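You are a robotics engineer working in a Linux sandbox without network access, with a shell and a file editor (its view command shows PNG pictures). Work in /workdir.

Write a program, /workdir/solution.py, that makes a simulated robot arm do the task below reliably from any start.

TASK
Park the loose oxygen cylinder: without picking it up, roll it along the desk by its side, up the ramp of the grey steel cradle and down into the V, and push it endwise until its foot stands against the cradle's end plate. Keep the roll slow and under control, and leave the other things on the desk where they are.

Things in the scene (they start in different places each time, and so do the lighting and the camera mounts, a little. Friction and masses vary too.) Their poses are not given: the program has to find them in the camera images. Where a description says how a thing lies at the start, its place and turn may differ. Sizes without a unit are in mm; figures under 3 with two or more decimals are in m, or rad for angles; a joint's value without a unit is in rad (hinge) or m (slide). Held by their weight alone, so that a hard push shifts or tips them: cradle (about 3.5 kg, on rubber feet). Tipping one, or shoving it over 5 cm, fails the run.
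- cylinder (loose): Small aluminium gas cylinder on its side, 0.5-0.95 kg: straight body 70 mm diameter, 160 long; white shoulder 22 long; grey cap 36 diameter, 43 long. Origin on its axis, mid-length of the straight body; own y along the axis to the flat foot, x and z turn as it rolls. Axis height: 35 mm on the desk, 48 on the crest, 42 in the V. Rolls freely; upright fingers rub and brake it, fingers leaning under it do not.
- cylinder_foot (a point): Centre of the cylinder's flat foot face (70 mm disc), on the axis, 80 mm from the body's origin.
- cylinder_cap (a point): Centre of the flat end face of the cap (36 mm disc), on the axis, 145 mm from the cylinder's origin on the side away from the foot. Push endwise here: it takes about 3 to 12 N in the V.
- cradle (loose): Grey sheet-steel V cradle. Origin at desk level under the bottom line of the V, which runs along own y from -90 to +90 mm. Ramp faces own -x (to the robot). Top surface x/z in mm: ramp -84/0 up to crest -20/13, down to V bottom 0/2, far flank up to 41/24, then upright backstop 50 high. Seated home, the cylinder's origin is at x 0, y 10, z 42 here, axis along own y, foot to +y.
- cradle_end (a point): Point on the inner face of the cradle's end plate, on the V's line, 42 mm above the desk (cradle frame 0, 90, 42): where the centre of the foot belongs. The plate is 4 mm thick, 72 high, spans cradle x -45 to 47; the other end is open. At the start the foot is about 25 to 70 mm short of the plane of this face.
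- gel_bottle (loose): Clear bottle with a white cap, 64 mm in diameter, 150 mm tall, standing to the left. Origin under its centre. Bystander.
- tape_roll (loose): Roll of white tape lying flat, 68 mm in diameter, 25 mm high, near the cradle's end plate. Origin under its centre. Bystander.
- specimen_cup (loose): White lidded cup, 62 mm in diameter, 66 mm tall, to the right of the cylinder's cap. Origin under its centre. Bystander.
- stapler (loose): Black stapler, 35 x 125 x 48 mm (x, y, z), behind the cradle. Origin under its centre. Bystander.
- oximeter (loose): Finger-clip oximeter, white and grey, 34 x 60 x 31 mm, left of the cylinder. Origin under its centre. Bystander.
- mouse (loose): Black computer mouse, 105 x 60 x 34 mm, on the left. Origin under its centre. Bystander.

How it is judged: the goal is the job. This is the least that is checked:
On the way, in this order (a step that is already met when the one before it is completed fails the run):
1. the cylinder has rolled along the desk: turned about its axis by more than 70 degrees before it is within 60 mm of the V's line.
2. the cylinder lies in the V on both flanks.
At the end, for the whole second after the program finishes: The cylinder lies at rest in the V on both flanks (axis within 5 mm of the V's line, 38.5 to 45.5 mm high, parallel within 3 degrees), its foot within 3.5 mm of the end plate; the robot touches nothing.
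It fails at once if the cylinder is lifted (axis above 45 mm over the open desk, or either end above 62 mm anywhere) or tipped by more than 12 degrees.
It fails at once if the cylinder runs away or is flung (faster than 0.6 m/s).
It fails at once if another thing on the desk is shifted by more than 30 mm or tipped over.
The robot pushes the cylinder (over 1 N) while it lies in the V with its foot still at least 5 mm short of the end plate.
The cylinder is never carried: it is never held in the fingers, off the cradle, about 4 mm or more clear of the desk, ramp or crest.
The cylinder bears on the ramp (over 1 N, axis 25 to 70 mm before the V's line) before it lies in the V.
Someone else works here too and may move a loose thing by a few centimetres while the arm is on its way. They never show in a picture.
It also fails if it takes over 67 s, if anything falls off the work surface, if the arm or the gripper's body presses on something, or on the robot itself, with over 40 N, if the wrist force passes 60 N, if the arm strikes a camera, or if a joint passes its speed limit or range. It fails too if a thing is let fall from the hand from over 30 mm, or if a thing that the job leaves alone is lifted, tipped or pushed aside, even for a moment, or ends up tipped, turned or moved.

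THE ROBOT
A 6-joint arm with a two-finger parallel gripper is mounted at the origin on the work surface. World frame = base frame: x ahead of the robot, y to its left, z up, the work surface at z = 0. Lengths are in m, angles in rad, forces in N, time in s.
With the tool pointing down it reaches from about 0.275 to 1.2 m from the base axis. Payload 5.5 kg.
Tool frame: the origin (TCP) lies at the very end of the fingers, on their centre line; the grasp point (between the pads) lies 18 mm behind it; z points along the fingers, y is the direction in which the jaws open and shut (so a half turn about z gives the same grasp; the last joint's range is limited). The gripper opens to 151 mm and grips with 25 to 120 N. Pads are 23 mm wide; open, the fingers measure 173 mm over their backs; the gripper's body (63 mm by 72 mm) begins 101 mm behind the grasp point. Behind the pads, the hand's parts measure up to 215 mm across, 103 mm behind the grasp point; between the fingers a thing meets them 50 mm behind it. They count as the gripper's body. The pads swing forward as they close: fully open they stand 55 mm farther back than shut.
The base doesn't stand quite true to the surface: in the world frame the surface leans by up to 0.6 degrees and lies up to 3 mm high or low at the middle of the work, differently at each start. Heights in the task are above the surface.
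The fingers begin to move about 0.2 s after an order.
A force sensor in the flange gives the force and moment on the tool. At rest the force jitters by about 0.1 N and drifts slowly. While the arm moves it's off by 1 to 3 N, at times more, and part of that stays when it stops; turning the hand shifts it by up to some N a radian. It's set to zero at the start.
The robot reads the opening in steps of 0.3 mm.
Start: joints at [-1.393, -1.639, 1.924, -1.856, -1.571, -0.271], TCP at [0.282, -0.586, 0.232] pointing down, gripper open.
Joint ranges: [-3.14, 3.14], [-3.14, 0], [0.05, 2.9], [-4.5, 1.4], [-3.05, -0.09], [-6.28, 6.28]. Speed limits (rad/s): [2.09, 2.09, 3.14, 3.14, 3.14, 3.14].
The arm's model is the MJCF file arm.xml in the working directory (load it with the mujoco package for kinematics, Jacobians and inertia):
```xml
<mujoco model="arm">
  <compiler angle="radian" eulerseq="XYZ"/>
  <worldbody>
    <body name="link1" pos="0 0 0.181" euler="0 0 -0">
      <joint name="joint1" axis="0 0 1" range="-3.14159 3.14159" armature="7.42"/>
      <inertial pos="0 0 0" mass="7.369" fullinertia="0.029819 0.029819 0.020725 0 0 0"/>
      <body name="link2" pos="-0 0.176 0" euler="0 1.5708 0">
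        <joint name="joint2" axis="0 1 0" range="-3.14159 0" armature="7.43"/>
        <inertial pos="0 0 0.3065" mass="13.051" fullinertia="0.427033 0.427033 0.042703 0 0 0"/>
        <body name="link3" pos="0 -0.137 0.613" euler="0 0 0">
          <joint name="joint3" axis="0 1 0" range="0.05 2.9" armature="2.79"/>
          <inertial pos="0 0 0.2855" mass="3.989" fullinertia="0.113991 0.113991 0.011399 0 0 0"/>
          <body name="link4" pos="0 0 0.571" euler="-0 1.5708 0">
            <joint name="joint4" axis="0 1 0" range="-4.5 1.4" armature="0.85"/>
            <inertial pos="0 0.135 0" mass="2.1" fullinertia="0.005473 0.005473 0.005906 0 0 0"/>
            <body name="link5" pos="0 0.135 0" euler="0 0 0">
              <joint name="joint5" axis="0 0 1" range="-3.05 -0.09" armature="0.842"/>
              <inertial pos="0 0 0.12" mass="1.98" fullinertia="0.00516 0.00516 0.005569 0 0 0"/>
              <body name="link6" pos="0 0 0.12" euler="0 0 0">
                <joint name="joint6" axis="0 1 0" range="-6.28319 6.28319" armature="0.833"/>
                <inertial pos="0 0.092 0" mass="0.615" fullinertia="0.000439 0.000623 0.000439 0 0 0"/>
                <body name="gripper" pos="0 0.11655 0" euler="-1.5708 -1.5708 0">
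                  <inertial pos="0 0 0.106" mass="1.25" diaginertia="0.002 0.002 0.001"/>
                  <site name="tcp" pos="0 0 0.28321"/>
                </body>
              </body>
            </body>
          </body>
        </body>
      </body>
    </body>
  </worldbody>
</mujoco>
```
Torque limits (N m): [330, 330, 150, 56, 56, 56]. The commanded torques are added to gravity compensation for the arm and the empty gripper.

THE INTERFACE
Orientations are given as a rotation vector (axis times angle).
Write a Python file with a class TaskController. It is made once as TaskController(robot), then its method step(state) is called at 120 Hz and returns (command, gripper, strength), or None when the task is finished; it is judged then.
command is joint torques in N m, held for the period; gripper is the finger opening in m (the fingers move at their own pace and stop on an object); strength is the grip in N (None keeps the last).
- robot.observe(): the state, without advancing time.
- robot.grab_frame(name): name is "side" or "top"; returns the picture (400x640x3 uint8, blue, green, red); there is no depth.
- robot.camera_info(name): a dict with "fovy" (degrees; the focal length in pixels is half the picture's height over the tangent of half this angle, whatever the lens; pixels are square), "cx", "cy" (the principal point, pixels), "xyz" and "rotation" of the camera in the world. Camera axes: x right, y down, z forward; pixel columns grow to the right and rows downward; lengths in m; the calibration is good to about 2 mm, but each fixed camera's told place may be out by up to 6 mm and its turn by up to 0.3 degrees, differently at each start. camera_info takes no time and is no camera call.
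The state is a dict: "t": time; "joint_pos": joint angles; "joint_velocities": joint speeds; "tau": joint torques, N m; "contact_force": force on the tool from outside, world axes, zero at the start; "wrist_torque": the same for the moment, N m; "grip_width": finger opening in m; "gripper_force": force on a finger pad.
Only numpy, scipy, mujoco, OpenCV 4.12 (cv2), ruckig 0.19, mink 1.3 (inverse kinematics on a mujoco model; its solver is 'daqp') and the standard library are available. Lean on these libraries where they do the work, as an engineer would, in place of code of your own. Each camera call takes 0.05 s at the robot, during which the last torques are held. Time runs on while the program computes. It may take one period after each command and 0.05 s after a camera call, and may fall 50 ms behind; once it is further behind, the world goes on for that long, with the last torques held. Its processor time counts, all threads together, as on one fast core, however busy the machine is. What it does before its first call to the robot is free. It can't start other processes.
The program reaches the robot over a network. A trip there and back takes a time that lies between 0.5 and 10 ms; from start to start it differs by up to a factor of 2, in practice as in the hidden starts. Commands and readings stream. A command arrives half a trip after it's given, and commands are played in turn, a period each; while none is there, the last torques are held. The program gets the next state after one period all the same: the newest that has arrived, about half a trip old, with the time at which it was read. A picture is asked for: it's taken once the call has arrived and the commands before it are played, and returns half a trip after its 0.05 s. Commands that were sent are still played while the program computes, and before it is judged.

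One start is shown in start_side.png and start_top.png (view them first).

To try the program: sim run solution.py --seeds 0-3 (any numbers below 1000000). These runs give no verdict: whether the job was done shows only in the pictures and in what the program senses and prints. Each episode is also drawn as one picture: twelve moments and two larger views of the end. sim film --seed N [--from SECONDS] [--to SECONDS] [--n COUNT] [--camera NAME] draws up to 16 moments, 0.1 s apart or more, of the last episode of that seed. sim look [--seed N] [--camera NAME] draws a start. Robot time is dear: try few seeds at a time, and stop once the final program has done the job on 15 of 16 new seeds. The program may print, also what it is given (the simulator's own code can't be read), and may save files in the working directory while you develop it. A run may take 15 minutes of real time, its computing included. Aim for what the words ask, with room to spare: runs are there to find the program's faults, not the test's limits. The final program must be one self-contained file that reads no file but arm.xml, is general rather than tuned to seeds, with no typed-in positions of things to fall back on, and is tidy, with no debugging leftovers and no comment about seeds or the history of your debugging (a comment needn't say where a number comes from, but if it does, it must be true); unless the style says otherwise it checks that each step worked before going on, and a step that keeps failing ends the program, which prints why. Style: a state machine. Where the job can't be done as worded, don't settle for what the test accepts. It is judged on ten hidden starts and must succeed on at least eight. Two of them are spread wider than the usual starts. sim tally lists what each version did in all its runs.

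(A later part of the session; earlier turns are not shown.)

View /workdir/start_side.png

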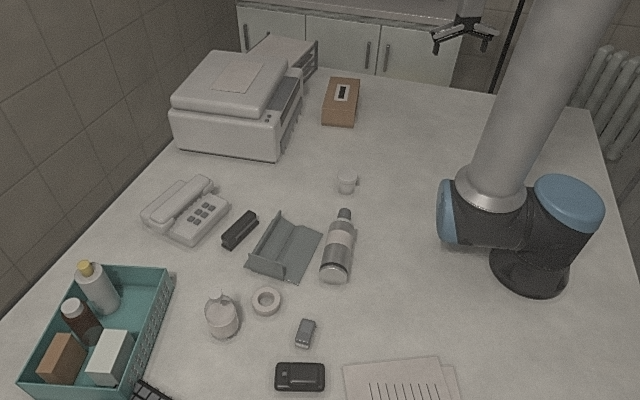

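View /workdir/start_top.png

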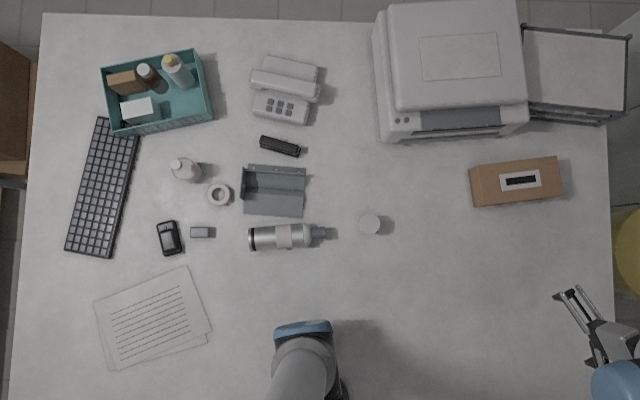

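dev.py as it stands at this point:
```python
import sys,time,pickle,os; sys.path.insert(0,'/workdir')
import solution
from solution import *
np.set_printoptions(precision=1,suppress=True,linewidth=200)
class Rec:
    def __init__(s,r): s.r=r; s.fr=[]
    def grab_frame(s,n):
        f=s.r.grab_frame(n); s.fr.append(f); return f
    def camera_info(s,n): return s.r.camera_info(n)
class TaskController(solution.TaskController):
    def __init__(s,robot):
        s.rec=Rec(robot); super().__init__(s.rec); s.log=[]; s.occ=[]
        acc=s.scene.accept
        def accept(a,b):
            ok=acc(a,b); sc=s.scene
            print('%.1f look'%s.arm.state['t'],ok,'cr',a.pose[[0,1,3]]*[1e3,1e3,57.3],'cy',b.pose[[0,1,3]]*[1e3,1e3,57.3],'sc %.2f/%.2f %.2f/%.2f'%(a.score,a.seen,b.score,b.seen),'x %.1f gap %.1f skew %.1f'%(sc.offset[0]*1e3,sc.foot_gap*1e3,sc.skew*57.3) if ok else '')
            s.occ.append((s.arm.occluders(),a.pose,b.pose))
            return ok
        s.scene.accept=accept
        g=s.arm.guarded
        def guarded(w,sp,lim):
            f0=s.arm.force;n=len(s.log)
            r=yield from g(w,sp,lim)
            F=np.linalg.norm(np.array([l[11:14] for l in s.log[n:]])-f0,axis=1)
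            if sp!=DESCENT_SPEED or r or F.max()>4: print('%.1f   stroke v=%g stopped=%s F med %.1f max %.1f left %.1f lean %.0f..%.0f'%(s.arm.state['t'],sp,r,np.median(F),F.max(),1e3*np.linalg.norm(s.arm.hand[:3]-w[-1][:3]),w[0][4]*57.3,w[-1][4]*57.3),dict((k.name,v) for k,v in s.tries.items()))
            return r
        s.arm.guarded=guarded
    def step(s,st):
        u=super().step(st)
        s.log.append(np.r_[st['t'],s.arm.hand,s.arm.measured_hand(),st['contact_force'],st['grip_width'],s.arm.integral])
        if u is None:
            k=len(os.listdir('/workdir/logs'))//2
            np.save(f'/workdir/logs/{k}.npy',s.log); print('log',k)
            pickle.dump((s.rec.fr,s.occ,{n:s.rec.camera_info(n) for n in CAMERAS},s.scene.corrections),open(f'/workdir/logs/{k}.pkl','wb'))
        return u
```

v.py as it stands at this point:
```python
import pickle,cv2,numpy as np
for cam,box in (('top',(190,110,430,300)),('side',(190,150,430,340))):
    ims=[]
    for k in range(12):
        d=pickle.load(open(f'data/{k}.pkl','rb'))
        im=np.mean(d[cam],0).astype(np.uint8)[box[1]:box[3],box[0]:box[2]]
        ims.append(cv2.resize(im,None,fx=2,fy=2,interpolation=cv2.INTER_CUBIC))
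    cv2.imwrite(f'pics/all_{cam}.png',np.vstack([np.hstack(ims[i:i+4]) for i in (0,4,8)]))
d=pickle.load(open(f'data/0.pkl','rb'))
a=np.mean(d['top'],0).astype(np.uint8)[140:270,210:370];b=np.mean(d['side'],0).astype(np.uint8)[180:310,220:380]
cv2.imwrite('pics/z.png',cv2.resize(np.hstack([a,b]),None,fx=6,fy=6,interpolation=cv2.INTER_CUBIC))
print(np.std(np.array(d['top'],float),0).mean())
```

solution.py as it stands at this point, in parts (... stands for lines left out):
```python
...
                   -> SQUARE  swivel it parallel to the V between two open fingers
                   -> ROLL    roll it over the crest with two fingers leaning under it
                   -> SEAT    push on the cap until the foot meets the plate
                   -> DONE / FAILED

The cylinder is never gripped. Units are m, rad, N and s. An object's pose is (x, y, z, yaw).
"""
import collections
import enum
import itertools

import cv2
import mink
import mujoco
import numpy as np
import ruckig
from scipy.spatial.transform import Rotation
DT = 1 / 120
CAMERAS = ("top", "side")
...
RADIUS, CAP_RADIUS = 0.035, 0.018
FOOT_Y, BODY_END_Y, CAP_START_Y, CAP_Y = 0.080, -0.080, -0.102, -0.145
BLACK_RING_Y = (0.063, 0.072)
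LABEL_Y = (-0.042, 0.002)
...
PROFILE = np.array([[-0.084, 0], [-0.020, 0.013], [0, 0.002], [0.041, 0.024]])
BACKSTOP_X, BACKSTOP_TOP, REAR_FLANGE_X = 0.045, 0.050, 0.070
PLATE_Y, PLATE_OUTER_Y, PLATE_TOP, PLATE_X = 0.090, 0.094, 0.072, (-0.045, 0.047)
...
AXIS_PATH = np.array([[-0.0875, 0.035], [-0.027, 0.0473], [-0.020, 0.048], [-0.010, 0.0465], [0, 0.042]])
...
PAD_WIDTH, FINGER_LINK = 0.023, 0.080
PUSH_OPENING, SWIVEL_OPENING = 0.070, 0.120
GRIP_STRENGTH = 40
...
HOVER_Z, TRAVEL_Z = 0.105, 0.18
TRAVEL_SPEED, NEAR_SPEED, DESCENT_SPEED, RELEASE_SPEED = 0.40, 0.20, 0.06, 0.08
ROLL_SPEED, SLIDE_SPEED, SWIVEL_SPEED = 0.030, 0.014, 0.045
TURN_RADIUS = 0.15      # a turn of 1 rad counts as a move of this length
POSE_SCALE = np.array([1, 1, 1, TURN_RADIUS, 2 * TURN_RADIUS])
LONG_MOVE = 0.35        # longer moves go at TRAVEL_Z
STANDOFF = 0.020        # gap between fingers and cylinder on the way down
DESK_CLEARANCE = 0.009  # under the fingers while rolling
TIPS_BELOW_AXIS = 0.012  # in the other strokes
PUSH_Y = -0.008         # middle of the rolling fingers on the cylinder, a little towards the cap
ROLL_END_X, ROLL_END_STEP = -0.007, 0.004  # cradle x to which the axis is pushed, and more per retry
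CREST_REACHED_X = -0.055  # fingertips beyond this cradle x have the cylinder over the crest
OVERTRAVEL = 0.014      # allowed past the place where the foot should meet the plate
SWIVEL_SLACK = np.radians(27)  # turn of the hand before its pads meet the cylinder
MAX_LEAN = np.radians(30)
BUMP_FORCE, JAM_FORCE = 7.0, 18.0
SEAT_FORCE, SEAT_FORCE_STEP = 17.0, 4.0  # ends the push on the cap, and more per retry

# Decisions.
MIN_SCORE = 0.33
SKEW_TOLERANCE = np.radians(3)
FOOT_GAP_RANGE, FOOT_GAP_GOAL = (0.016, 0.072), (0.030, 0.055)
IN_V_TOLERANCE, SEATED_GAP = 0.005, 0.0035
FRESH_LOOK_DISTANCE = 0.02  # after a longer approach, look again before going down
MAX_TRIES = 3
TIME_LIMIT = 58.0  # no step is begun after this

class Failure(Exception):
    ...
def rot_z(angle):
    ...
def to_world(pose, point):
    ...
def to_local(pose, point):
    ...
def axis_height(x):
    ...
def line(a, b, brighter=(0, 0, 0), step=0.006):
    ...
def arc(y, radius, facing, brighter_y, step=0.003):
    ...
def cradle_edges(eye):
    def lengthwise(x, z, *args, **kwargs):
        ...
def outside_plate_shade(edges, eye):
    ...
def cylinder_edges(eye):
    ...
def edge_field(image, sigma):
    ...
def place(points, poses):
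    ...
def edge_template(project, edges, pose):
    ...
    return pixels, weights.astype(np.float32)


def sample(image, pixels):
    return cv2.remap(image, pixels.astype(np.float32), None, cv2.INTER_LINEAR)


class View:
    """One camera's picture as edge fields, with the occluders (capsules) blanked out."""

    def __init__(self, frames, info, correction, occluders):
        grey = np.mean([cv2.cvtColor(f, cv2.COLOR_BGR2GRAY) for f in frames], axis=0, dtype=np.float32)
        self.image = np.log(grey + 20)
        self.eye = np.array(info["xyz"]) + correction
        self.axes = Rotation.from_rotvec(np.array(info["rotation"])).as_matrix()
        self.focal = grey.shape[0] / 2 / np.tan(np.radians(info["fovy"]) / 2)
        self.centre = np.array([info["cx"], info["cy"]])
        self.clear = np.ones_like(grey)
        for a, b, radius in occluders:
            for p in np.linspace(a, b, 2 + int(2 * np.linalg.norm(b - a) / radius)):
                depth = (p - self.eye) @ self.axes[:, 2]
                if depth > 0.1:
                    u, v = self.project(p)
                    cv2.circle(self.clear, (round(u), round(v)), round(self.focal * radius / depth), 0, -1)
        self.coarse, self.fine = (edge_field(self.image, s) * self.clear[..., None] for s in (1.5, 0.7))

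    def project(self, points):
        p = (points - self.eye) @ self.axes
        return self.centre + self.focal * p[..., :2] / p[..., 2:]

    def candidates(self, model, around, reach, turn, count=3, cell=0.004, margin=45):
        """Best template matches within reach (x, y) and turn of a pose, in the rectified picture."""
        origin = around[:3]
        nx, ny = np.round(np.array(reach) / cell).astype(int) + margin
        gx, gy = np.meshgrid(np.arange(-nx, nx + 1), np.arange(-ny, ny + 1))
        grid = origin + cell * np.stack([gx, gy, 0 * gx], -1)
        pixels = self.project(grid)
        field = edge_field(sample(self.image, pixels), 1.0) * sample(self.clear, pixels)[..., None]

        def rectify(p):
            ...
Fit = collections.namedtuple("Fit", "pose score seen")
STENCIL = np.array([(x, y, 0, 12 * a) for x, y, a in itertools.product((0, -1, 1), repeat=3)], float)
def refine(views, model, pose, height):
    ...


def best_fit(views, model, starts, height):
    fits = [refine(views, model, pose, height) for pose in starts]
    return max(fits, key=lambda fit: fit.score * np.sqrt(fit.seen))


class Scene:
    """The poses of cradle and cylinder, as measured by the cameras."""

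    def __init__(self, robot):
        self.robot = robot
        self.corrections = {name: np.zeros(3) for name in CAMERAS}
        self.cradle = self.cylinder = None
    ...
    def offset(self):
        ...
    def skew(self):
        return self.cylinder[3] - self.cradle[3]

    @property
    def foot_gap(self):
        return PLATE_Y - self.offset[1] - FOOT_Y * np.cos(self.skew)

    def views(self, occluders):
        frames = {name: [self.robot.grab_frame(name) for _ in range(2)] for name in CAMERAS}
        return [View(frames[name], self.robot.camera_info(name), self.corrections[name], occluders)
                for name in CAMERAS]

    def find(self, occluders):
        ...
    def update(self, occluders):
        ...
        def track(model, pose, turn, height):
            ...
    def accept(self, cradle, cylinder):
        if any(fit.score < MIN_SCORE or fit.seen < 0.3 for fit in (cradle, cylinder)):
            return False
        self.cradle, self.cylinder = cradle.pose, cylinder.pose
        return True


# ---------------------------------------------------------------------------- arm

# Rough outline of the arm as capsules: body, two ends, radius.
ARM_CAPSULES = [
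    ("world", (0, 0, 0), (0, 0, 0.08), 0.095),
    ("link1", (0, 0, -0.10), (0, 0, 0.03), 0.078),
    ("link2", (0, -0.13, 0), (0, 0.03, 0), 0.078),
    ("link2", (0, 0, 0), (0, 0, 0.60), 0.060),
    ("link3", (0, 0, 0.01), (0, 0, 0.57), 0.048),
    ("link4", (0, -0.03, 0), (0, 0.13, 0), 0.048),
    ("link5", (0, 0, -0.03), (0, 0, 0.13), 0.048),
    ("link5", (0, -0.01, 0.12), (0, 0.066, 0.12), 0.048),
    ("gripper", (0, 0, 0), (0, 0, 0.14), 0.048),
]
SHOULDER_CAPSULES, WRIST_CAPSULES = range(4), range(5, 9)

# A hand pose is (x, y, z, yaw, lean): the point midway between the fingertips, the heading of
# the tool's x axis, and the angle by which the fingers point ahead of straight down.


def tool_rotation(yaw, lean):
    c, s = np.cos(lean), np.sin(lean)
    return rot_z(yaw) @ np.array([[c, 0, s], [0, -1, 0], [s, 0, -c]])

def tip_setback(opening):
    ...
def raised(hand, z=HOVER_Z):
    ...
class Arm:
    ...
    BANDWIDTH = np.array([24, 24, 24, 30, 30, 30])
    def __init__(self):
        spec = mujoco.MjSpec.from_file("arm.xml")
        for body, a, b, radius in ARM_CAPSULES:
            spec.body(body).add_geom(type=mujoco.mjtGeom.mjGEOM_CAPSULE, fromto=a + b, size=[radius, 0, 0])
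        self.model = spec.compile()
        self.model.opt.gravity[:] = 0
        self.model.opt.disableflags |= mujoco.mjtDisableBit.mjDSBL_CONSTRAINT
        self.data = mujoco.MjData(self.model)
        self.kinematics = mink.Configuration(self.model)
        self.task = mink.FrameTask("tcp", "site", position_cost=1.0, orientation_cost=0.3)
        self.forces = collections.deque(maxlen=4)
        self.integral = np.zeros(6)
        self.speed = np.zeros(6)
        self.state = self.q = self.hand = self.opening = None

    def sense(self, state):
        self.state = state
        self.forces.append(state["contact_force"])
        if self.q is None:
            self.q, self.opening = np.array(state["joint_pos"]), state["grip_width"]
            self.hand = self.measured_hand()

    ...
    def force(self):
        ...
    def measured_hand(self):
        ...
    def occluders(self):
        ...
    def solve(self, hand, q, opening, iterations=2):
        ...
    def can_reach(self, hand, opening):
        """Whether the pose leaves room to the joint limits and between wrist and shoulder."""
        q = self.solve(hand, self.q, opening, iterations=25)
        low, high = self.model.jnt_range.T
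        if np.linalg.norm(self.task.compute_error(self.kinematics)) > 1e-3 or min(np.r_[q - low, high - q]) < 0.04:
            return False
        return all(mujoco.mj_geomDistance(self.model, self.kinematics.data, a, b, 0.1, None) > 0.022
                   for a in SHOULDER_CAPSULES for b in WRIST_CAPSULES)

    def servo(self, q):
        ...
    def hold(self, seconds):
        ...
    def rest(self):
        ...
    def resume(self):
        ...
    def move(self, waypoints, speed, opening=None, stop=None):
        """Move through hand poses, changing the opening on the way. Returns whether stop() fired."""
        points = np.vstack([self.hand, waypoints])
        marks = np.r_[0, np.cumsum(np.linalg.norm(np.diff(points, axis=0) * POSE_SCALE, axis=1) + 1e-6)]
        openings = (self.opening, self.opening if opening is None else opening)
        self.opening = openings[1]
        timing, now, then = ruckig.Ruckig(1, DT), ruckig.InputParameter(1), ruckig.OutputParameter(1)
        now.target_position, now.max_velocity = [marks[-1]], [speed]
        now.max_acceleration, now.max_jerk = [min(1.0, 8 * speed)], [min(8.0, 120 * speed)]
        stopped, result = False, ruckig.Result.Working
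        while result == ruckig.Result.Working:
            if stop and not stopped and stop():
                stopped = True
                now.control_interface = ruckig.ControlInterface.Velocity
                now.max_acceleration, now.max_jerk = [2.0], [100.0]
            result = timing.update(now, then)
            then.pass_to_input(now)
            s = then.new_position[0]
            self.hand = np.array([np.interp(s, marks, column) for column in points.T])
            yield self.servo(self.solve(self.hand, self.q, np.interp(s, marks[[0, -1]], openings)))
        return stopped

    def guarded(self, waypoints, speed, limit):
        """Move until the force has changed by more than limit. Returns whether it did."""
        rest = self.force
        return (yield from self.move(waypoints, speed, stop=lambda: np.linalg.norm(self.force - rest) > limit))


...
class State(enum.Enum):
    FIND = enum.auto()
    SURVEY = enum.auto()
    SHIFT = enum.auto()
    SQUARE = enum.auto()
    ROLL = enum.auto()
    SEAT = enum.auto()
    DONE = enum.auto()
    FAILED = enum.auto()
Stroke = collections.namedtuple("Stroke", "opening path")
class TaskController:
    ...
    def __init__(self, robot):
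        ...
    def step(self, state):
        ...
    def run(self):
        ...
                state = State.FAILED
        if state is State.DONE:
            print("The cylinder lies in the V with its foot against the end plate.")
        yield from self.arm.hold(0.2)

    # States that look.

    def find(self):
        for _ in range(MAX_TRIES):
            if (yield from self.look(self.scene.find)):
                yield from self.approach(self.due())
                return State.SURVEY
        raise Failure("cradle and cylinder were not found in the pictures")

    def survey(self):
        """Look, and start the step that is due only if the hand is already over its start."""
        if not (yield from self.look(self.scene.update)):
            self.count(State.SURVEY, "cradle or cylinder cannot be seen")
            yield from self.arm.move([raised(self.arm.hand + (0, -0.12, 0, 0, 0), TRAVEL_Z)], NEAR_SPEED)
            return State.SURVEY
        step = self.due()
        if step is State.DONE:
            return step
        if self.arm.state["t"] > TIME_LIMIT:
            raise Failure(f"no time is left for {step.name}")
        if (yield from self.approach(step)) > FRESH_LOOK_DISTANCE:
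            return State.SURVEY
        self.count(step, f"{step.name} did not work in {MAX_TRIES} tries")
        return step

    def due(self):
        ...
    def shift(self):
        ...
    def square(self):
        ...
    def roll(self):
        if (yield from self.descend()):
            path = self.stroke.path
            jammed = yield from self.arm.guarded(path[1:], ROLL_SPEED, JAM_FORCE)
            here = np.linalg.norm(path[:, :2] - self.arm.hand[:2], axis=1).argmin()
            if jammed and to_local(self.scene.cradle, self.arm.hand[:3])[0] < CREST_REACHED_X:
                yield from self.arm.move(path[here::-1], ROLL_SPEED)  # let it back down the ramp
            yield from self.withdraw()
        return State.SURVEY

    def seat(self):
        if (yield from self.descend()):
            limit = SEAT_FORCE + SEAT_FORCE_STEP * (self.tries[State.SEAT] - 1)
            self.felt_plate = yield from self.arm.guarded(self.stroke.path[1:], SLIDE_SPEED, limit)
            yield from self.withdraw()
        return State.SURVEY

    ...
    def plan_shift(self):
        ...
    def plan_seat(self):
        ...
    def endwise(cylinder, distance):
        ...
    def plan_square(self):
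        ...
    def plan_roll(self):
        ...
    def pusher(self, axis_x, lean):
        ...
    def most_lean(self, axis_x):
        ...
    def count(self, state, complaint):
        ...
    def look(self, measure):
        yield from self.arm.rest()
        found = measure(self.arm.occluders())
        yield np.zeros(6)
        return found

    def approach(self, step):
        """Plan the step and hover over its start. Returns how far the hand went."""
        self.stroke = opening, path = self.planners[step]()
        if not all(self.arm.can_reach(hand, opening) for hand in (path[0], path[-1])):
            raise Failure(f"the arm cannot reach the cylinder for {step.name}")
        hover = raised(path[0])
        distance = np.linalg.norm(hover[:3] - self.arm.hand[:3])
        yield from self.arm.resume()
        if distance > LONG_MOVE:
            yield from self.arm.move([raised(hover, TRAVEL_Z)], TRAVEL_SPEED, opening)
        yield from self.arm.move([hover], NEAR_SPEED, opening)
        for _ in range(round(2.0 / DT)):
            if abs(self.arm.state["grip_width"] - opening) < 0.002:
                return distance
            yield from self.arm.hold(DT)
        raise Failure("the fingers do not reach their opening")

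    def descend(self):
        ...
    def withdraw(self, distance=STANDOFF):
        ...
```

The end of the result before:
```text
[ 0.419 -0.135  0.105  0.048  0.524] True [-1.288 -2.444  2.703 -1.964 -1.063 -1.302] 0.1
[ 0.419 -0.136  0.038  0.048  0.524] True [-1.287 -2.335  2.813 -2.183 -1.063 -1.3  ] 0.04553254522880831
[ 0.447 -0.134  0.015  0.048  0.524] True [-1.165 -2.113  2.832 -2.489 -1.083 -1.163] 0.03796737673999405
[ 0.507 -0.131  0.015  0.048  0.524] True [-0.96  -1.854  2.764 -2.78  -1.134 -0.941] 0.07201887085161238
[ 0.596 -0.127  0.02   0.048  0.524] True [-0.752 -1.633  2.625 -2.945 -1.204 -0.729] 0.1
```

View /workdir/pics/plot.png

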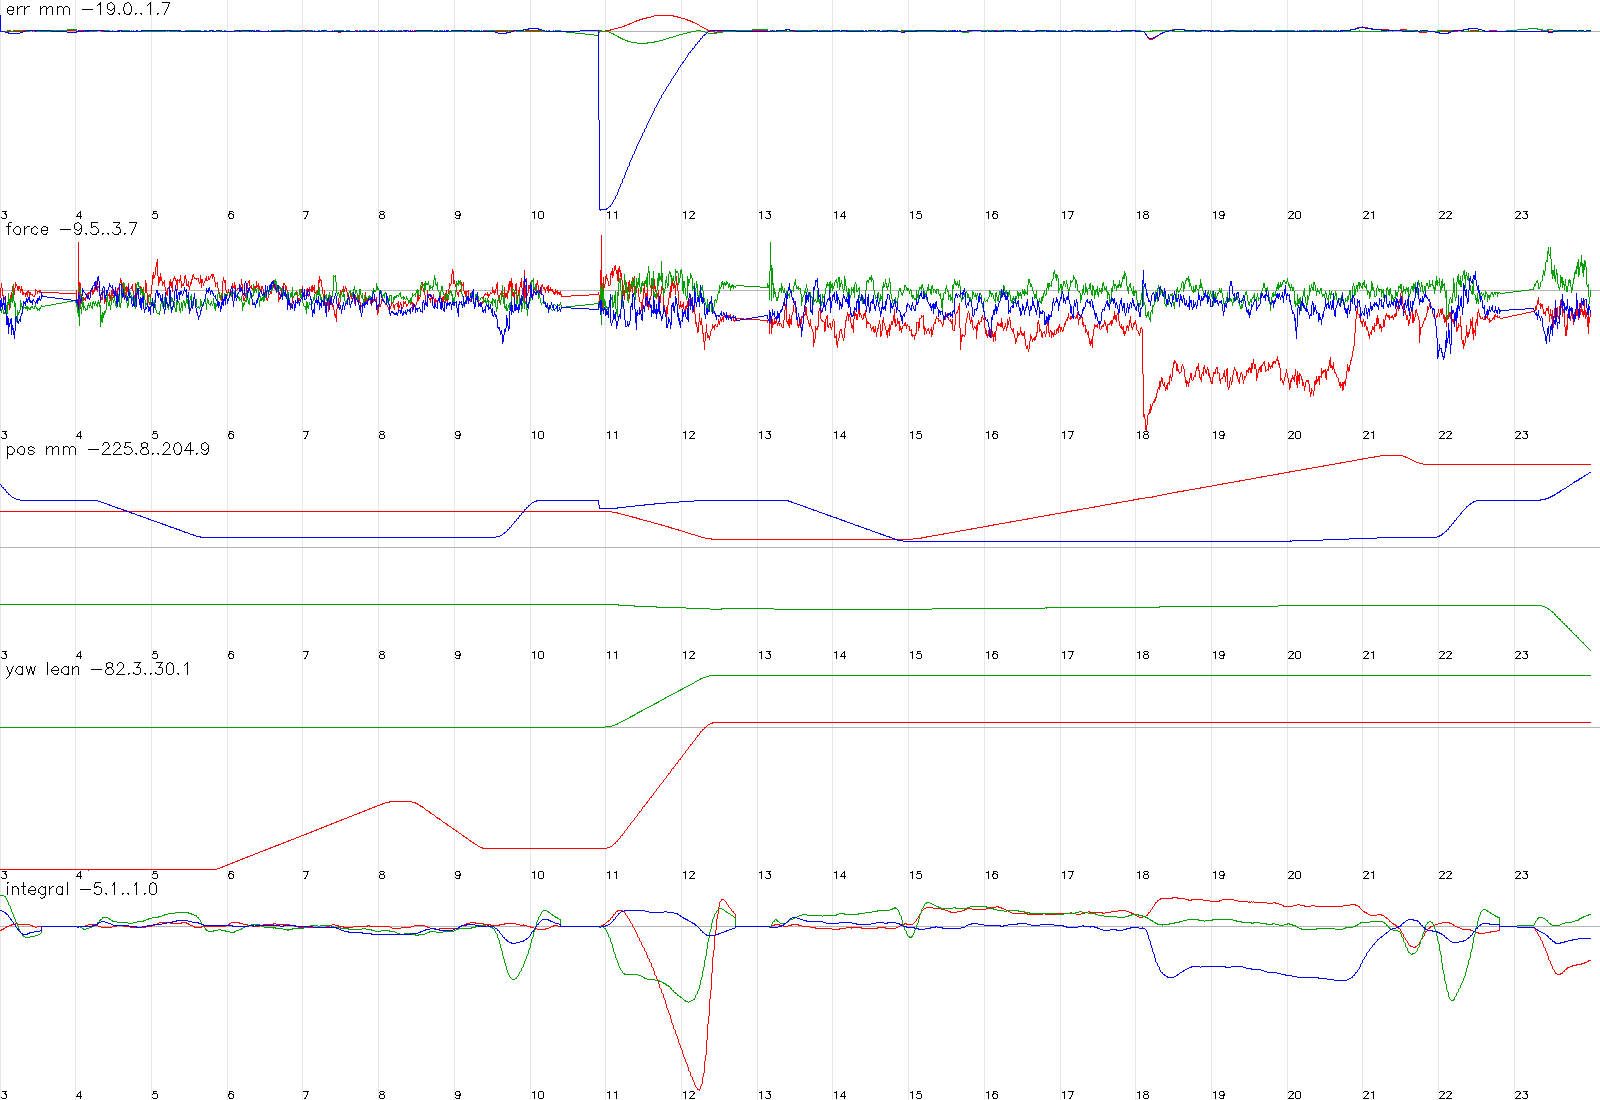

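```bash
cd /workdir; python - <<'E'
import re
s=open('solution.py').read()
def rep(a,b):
    global s
    assert s.count(a)==1,a
    s=s.replace(a,b)
def between(a,b,new):
    global s
    i=s.index(a);j=s.index(b,i)
    s=s[:i]+new+s[j:]
rep("import collections\n","import collections\nimport copy\n")
between('class View:','    def project(self, points)','''class View:
    """One camera's picture as edge fields."""

    def __init__(self, frames, info, correction):
        grey = np.mean([cv2.cvtColor(f, cv2.COLOR_BGR2GRAY) for f in frames], axis=0, dtype=np.float32)
        self.image = np.log(grey + 20)
        self.eye = np.array(info["xyz"]) + correction
        self.axes = Rotation.from_rotvec(np.array(info["rotation"])).as_matrix()
        self.focal = grey.shape[0] / 2 / np.tan(np.radians(info["fovy"]) / 2)
        self.centre = np.array([info["cx"], info["cy"]])
        self.clear = np.ones_like(grey)
        self.coarse, self.fine = edge_field(self.image, 1.5), edge_field(self.image, 0.7)

    def without(self, capsules):
        """A copy in which these capsules (end, end, radius) are blanked out."""
        view = copy.copy(self)
        view.clear = self.clear.copy()
        for a, b, radius in capsules:
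            for p in np.linspace(a, b, 2 + int(3 * np.linalg.norm(b - a) / radius)):
                depth = (p - self.eye) @ self.axes[:, 2]
                if depth > 0.1:
                    u, v = self.project(p)
                    cv2.circle(view.clear, (round(u), round(v)), round(self.focal * radius / depth), 0, -1)
        view.coarse, view.fine = self.coarse * view.clear[..., None], self.fine * view.clear[..., None]
        return view

''')
between('    def views(self, occluders):','\n\n# ---------------------------------------------------------------------------- arm','''    def expect(self, x, y):
        """Tell the next search where, in the cradle's frame, a stroke should have left the cylinder."""
        self.cylinder[:3] = to_world(self.cradle, (x, y, axis_height(x)))

    def find(self, occluders):
        """Search the whole desk ahead of the robot. Returns whether both objects were found."""
        views = self.views(occluders)
        top = views[0]
        starts = top.candidates(cradle_edges, np.array([0.65, 0, 0, 0]), (0.25, 0.35), 48, count=5)
        self.cradle = best_fit([top], cradle_edges, starts, on_desk).pose
        before_ramp = np.append(to_world(self.cradle, (-0.14, -0.03, RADIUS)), self.cradle[3])
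        starts = top.candidates(cylinder_edges, before_ramp, (0.18, 0.16), 48, count=4)
        self.cylinder = best_fit([top], cylinder_edges, starts, self.resting_height).pose
        self.register(views)
        return self.track(views)

    def update(self, occluders):
        """Measure both objects near their last poses. Returns whether both were found."""
        return self.track(self.views(occluders))

    def views(self, occluders):
        frames = {name: [self.robot.grab_frame(name) for _ in range(2)] for name in CAMERAS}
        return [View(frames[name], self.robot.camera_info(name), self.corrections[name]).without(occluders)
                for name in CAMERAS]

    def resting_height(self, pose):
        return axis_height(to_local(self.cradle, pose[:3])[0])

    def register(self, views):
        """Split the two cameras' disagreement about the cylinder's place between them."""
        side = views[1]
        starts = side.candidates(cylinder_edges, self.cylinder, (0.028, 0.028), 0)
        fit = best_fit([side], cylinder_edges, starts, lambda pose: self.cylinder[2])
        if fit.score > MIN_SCORE:
            half = (fit.pose - self.cylinder)[:3] / 2
            for name, view, correction in zip(CAMERAS, views, (half, -half)):
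                self.corrections[name] += correction
                view.eye += correction

    def track(self, views):
        def search(views, model, pose, turn, height):
            starts = [p for view in views for p in view.candidates(model, pose, TRACK_REACH, turn, count=2)]
            return best_fit(views, model, [pose] + starts, height)

        cylinder = search(views, cylinder_edges, self.cylinder, 24, self.resting_height)
        body = [to_world(cylinder.pose, (0, y, 0)) for y in (BODY_END_Y, FOOT_Y - 0.03)]
        views = [view.without([(*body, RADIUS + 0.005)]) for view in views]
        return self.accept(search(views, cradle_edges, self.cradle, 16, on_desk), cylinder)

    def accept(self, cradle, cylinder):
        if any(fit.score < MIN_SCORE or fit.seen < MIN_SEEN for fit in (cradle, cylinder)):
            return False
        self.cradle, self.cylinder = cradle.pose, cylinder.pose
        return True
''')
rep('''class Scene:''','''def on_desk(pose):
    return 0.0


class Scene:''')
rep("MIN_SCORE = 0.33\n","MIN_SCORE, MIN_SEEN = 0.36, 0.25  # edge match of a fit, and share of its edges in view\nTRACK_REACH = (0.07, 0.07)\n")
between('    def find(self):','        step = self.due()','''    def find(self):
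        """Search the desk from the start pose, where the arm hides nothing."""
        self.count(State.FIND, "cradle and cylinder cannot be made out in the pictures")
        if np.linalg.norm(self.arm.hand[:3] - self.arm.home[:3]) > FRESH_LOOK_DISTANCE:
            yield from self.arm.move([raised(self.arm.hand, TRAVEL_Z)], NEAR_SPEED)
            yield from self.arm.move([self.arm.home], TRAVEL_SPEED)
        if not (yield from self.look(self.scene.find)):
            return State.FIND
        if self.due() is State.DONE:
            return State.DONE
        yield from self.approach(self.due())
        return State.SURVEY

    def survey(self):
        """Look, and start the step that is due only if the hand is already over its start."""
        if not (yield from self.look(self.scene.update)):
            return State.FIND
''')
rep('''        found = measure(self.arm.occluders())
        yield np.zeros(6)
''','''        found = measure(self.arm.occluders())
        yield from self.arm.resume()
''')
rep('''        yield from self.arm.resume()
        if distance''','''        if distance''')
rep('''ROLL_SPEED)  # let it back down the ramp
''','''ROLL_SPEED)  # let it back down the ramp
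            else:
                self.scene.expect(0, self.scene.offset[1])
''')
rep('''SLIDE_SPEED, limit)
''','''SLIDE_SPEED, limit)
            self.scene.expect(0, PLATE_Y - FOOT_Y - self.scene.foot_gap / 2)
''')
rep("self.hand = self.opening = None","self.hand = self.home = self.opening = None")
rep("            self.hand = self.measured_hand()\n","            self.hand = self.home = self.measured_hand()\n")
rep('''        rest = self.force
''','''        yield from self.hold(0.1)
        rest = self.force
''')
between('        openings = (self.opening','        timing, now','''        openings = (self.opening, self.opening if opening is None else opening)
        self.opening = openings[1]

        def along(s):
            return np.array([np.interp(s, marks, column) for column in points.T]), np.interp(s, marks[[0, -1]], openings)

        if speed > DESCENT_SPEED:
            speed = min(speed, self.safe_speed(along, marks[-1]))
''')
rep('''            s = then.new_position[0]
            self.hand = np.array([np.interp(s, marks, column) for column in points.T])
            yield self.servo(self.solve(self.hand, self.q, np.interp(s, marks[[0, -1]], openings)))
        return stopped
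''','''            self.hand, opening = along(then.new_position[0])
            yield self.servo(self.solve(self.hand, self.q, opening))
        return stopped

    def safe_speed(self, along, length, samples=10):
        """The speed along a path at which the busiest joint runs at half its limit."""
        qs = [self.q]
        for s in np.linspace(0, length, samples + 1)[1:]:
            hand, opening = along(s)
            qs.append(self.solve(hand, qs[-1], opening))
        return 0.5 * (length / samples) / (np.max(np.abs(np.diff(qs, axis=0)) / JOINT_SPEED_LIMITS) + 1e-12)
''')
rep("SHOULDER_CAPSULES, WRIST_CAPSULES = range(4), range(5, 9)\n","SHOULDER_CAPSULES, WRIST_CAPSULES = range(4), range(5, 9)\nJOINT_SPEED_LIMITS = np.array([2.09, 2.09, 3.14, 3.14, 3.14, 3.14])\nSHOULDER_BACK_LIMIT = -2.55  # joint 2: keeps the elbow from swinging far out behind the base\n")
rep('''        return all(mujoco.mj_geomDistance(self.model, self.kinematics.data, a, b, 0.1, None) > 0.022
                   for a in SHOULDER_CAPSULES for b in WRIST_CAPSULES)''','''        room = min(mujoco.mj_geomDistance(self.model, self.kinematics.data, a, b, 0.1, None)
                   for a in SHOULDER_CAPSULES for b in WRIST_CAPSULES)
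        return room > 0.022 and q[1] > SHOULDER_BACK_LIMIT''')
open('solution.py','w').write(s)
E
cat > tv2.py <<'E'
import pickle,time
from solution import *
cv2.setNumThreads(1)
np.set_printoptions(precision=1,suppress=True,linewidth=200)
class R:
    def __init__(s,fr,info): s.fr=list(fr);s.info=info
    def grab_frame(s,n): return s.fr.pop(0)
    def camera_info(s,n): return s.info[n]
class S(Scene):
    def accept(sc,a,b):
        ok=super().accept(a,b)
        print(ok,'cr',a.pose[[0,1,3]]*[1e3,1e3,57.3],'cy',b.pose[[0,1,3]]*[1e3,1e3,57.3],'sc %.2f/%.2f %.2f/%.2f'%(a.score,a.seen,b.score,b.seen),'x %.1f gap %.1f skew %.1f'%(sc.offset[0]*1e3,sc.foot_gap*1e3,sc.skew*57.3),sc.corrections['top']*1e3);return ok
if __name__=='__main__':
  for k in range(12):
    d=pickle.load(open(f'data/{k}.pkl','rb'))
    S(R(d['top'][:2]+d['side'][:2],{n:d[n+'_info'] for n in CAMERAS})).find([])
  fr,occ,info,_=pickle.load(open('logs/0.pkl','rb'))
  sc=S(R(fr,info))
  for i,o in enumerate(occ):
    if i==4: sc.expect(0,sc.offset[1])
    (sc.find if i in(0,7) else sc.update)(o[0])
E
python tv2.py; sim run dev.py --seeds 3-5
```

```text
True cr [642.8  68.4 -14.4] cy [492.3  87.7  -6.1] sc 0.49/0.99 0.58/1.00 x -150.6 gap 29.4 skew 8.3 [-1.5  1.   0. ]
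True cr [629.6 -11.4  12.8] cy [476.6 -84.6   9.8] sc 0.63/1.00 0.61/1.00 x -165.4 gap 47.6 skew -3.0 [ 0.5 -3.   0. ]
True cr [650.  -82.4   2.6] cy [ 480.6 -124.8   -9.5] sc 0.56/1.00 0.61/1.00 x -171.1 gap 46.5 skew -12.1 [1.3 1.7 0. ]
True cr [679.4 -58.6 -12. ] cy [518.6 -49.4 -27. ] sc 0.52/0.99 0.63/1.00 x -159.2 gap 37.2 skew -15.0 [1.3 1.8 0. ]
True cr [630.6 -19.4 -12.4] cy [468.4 -26.9 -23.3] sc 0.48/1.00 0.56/1.00 x -156.8 gap 53.6 skew -10.9 [ 3.5 -2.7  0. ]
True cr [632.6 -35.6  -6.5] cy [454.4 -54.9 -22.1] sc 0.64/1.00 0.64/1.00 x -174.8 gap 52.3 skew -15.6 [-0.2  0.5  0. ]
True cr [613.2 105.6  -7.7] cy [446.8 108.    3.2] sc 0.65/1.00 0.56/1.00 x -165.2 gap 31.4 skew 10.9 [-0.2  2.   0. ]
True cr [599.2  84.    8.2] cy [456.6  22.6   3.9] sc 0.58/1.00 0.53/1.00 x -149.9 gap 50.8 skew -4.3 [-1.3 -2.   0. ]
True cr [624.   80.   -3.7] cy [475.7  58.8  -9.5] sc 0.59/1.00 0.56/1.00 x -146.6 gap 41.2 skew -5.8 [0.7 0.5 0. ]
True cr [623.8  26.6   7.6] cy [473.8 -11.2  22.6] sc 0.55/1.00 0.61/1.00 x -153.7 gap 30.5 skew 15.1 [-3.3  5.7  0. ]
True cr [614.6 -77.2 -13.3] cy [442.9 -55.4 -26.2] sc 0.61/1.00 0.60/1.00 x -172.2 gap 30.2 skew -13.0 [5.5 0.5 0. ]
True cr [635.    4.  -10.3] cy [468.9 -16.7   1.9] sc 0.59/1.00 0.52/1.00 x -159.7 gap 62.0 skew 12.3 [3.2 2.2 0. ]
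True cr [649.8 -82.4   2.6] cy [ 480.6 -124.8   -9.4] sc 0.55/1.00 0.62/1.00 x -170.9 gap 46.4 skew -12.0 [1.3 1.7 0. ]
True cr [650.2 -82.8   2.6] cy [ 480.6 -124.4   -9.1] sc 0.55/0.97 0.69/0.60 x -171.3 gap 45.6 skew -11.7 [1.3 1.7 0. ]
True cr [650.2 -82.4   2.9] cy [ 480.6 -124.4    2.5] sc 0.55/0.97 0.67/0.64 x -171.5 gap 43.5 skew -0.4 [1.3 1.7 0. ]
True cr [650.2 -82.4   2.9] cy [ 481.  -124.8    2.5] sc 0.56/1.00 0.62/0.98 x -171.1 gap 43.9 skew -0.4 [1.3 1.7 0. ]
True cr [650.8 -81.    2.2] cy [ 653.9 -117.6    2.2] sc 0.65/0.50 0.63/0.96 x 1.7 gap 46.7 skew 0.0 [1.3 1.7 0. ]
True cr [650.8 -81.6   2.4] cy [ 653.9 -117.6    2.2] sc 0.65/0.62 0.62/1.00 x 1.6 gap 46.1 skew -0.3 [1.3 1.7 0. ]
True cr [650.8 -81.6   2.3] cy [ 653.9 -117.6    2.5] sc 0.64/0.62 0.63/1.00 x 1.7 gap 46.1 skew 0.2 [1.3 1.7 0. ]
True cr [651.4 -82.2   2.1] cy [ 654.2 -117.7    2.3] sc 0.64/0.62 0.66/1.00 x 1.5 gap 45.6 skew 0.3 [ 2.1 -0.1  0. ]
seed 3: ran (51.08 s, 2.2 s of it while the program computed)
  peaks (forces smoothed over 0.04 s; joint_speed as a share of its limit): {'wrist_N': 9.54, 'joint_speed': 0.49}
  printed:
    0.2 look True cr [649.8 -82.4   2.6] cy [ 480.6 -124.8   -9.4] sc 0.55/1.00 0.62/1.00 x -170.9 gap 46.4 skew -12.0
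    3.7 look True cr [650.2 -82.8   2.6] cy [ 480.6 -124.4   -9.1] sc 0.55/0.97 0.68/0.60 x -171.3 gap 45.6 skew -11.7
    8.4   stroke v=0.045 stopped=False F med 1.1 max 2.5 left 0.0 lean 0..0 {'FIND': 1, 'SQUARE': 1}
    10.6 look True cr [650.2 -82.8   2.6] cy [ 481.2 -124.4    2.2] sc 0.55/0.97 0.66/0.63 x -170.7 gap 43.9 skew -0.4
    13.4 look True cr [650.2 -82.4   2.6] cy [ 481.6 -124.8    2.2] sc 0.56/1.00 0.62/0.98 x -170.3 gap 44.7 skew -0.4
    22.4   stroke v=0.03 stopped=False F med 2.3 max 8.8 left 0.0 lean 30..30 {'FIND': 1, 'SQUARE': 1, 'ROLL': 1}
    23.8 look True cr [650.8 -81.    2.2] cy [ 654.2 -118.1    2.3] sc 0.65/0.51 0.63/0.96 x 2.0 gap 47.2 skew 0.1
    26.4 look True cr [650.8 -81.6   2.4] cy [ 654.2 -118.1    2.3] sc 0.64/0.62 0.63/1.00 x 1.8 gap 46.6 skew -0.1
    34.7   stroke v=0.014 stopped=False F med 3.2 max 10.2 left 0.0 lean 0..0 {'FIND': 1, 'SQUARE': 1, 'ROLL': 1, 'SEAT': 1}
    36.1 look True cr [650.2 -68.6   2.4] cy [651.8 -60.3   2.4] sc 0.67/0.54 0.62/0.95 x 1.9 gap 1.8 skew 0.0
    41.1   stroke v=0.014 stopped=False F med 1.4 max 9.5 left 0.0 lean 0..0 {'FIND': 1, 'SQUARE': 1, 'ROLL': 1, 'SEAT': 2}
    42.5 look True cr [649.8 -57.2   1.7] cy [650.8 -47.1   2.3] sc 0.62/0.53 0.63/0.95 x 1.3 gap -0.1 skew 0.6
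    47.5   stroke v=0.014 stopped=False F med 1.1 max 11.1 left 0.0 lean 0..0 {'FIND': 1, 'SQUARE': 1, 'ROLL': 1, 'SEAT': 3}
    48.9 look True cr [649.2 -45.2   3.1] cy [650.9 -35.8   2.3] sc 0.56/0.52 0.63/0.94 x 2.2 gap 0.7 skew -0.8
    Stopped in SURVEY: SEAT did not work in 3 tries.
    log 1
seed 4: ran (51.85 s, 2.57 s of it while the program computed)
  peaks (forces smoothed over 0.04 s; joint_speed as a share of its limit): {'wrist_N': 9.57, 'joint_speed': 0.47}
  printed:
    0.2 look True cr [630.4 -19.8 -12.5] cy [468.4 -27.  -23.3] sc 0.49/1.00 0.56/1.00 x -156.5 gap 53.6 skew -10.8
    4.0 look True cr [630.4 -19.8 -12.7] cy [468.8 -26.  -23.2] sc 0.53/0.95 0.61/0.59 x -156.3 gap 52.8 skew -10.5
    8.8   stroke v=0.045 stopped=False F med 1.4 max 3.9 left 0.0 lean 0..0 {'FIND': 1, 'SQUARE': 1}
    10.9 look True cr [630.8 -19.8 -12.7] cy [466.8 -25.6 -13.1] sc 0.51/0.92 0.58/0.57 x -158.7 gap 51.6 skew -0.5
    13.4 look True cr [630.2 -20.8 -13.1] cy [466.8 -26.2 -13.1] sc 0.52/1.00 0.57/0.89 x -157.9 gap 52.2 skew -0.1
    22.1   stroke v=0.03 stopped=False F med 2.0 max 5.0 left 0.0 lean 22..30 {'FIND': 1, 'SQUARE': 1, 'ROLL': 1}
    23.5 look True cr [629.8 -18.8 -13.1] cy [622.1 -61.9 -12. ] sc 0.58/0.53 0.60/0.87 x 2.2 gap 53.7 skew 1.0
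    26.2 look True cr [629.8 -18.2 -12.2] cy [622.1 -62.3 -11.9] sc 0.54/0.64 0.56/1.00 x 1.8 gap 54.7 skew 0.3
    35.1   stroke v=0.014 stopped=False F med 2.8 max 10.6 left 0.0 lean 0..0 {'FIND': 1, 'SQUARE': 1, 'ROLL': 1, 'SEAT': 1}
    36.4 look True cr [633.8  -3.8 -12.5] cy [636.1   3.4 -11.9] sc 0.59/0.57 0.56/0.95 x 0.7 gap 2.4 skew 0.6
    41.6   stroke v=0.014 stopped=False F med 1.2 max 11.6 left 0.0 lean 0..0 {'FIND': 1, 'SQUARE': 1, 'ROLL': 1, 'SEAT': 2}
    43.0 look True cr [638.2  12.2 -11.1] cy [640.1  17.8 -12.2] sc 0.52/0.57 0.57/0.94 x 0.8 gap 4.2 skew -1.1
    48.3   stroke v=0.014 stopped=False F med 1.6 max 10.5 left 0.0 lean 0..0 {'FIND': 1, 'SQUARE': 1, 'ROLL': 1, 'SEAT': 3}
    49.7 look True cr [640.2  28.8 -10.6] cy [642.1  34.6 -11.8] sc 0.55/0.58 0.55/0.93 x 0.8 gap 4.0 skew -1.1
    Stopped in SURVEY: SEAT did not work in 3 tries.
    log 3
seed 5: ran (51.48 s, 2.23 s of it while the program computed)
  peaks (forces smoothed over 0.04 s; joint_speed as a share of its limit): {'wrist_N': 10.24, 'joint_speed': 0.48}
  printed:
    0.2 look True cr [632.6 -35.6  -6.5] cy [454.6 -54.9 -22.1] sc 0.64/1.00 0.64/1.00 x -174.6 gap 52.2 skew -15.6
    3.9 look True cr [632.6 -35.6  -6.2] cy [454.6 -54.9 -21.9] sc 0.63/0.96 0.71/0.62 x -174.8 gap 51.4 skew -15.7
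    8.9   stroke v=0.045 stopped=False F med 1.8 max 3.8 left 0.0 lean 0..0 {'FIND': 1, 'SQUARE': 1}
    11.1 look True cr [633.  -35.2  -6.2] cy [453.6 -54.3  -6.6] sc 0.63/0.94 0.70/0.62 x -176.2 gap 48.4 skew -0.4
    13.6 look True cr [632.6 -35.6  -6.5] cy [453.2 -54.3  -6.6] sc 0.64/1.00 0.64/0.95 x -176.1 gap 48.9 skew -0.1
    22.9   stroke v=0.03 stopped=False F med 1.7 max 5.2 left 0.0 lean 20..30 {'FIND': 1, 'SQUARE': 1, 'ROLL': 1}
    24.3 look True cr [632.  -34.8  -6.7] cy [627.2 -74.8  -5.9] sc 0.68/0.51 0.62/0.89 x -0.1 gap 50.3 skew 0.8
    27.0 look True cr [631.4 -35.8  -6.7] cy [627.2 -74.8  -6. ] sc 0.67/0.63 0.63/1.00 x 0.4 gap 49.2 skew 0.6
    35.4   stroke v=0.014 stopped=False F med 3.1 max 11.1 left 0.0 lean 0..0 {'FIND': 1, 'SQUARE': 1, 'ROLL': 1, 'SEAT': 1}
    36.8 look True cr [634.  -20.8  -6.7] cy [634.7 -11.7  -6.3] sc 0.71/0.56 0.64/0.95 x -0.4 gap 0.9 skew 0.4
    41.6   stroke v=0.014 stopped=False F med 1.0 max 11.3 left 0.0 lean 0..0 {'FIND': 1, 'SQUARE': 1, 'ROLL': 1, 'SEAT': 2}
    43.0 look True cr [636.4  -5.2  -5.9] cy [636.7   3.3  -6.2] sc 0.71/0.56 0.64/0.94 x -0.6 gap 1.5 skew -0.3
    48.0   stroke v=0.014 stopped=False F med 2.2 max 12.1 left 0.0 lean 0..0 {'FIND': 1, 'SQUARE': 1, 'ROLL': 1, 'SEAT': 3}
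    49.4 look True cr [637.8   9.4  -5.9] cy [637.9  19.   -5.9] sc 0.68/0.54 0.65/0.93 x -0.8 gap 0.4 skew -0.0
    Stopped in SURVEY: SEAT did not work in 3 tries.
    log 2
seed 3 drawn, picture: /workdir/pics/film_17_3.png
seed 4 drawn, picture: /workdir/pics/film_17_4.png
seed 5 drawn, picture: /workdir/pics/film_17_5.png
3 run
```

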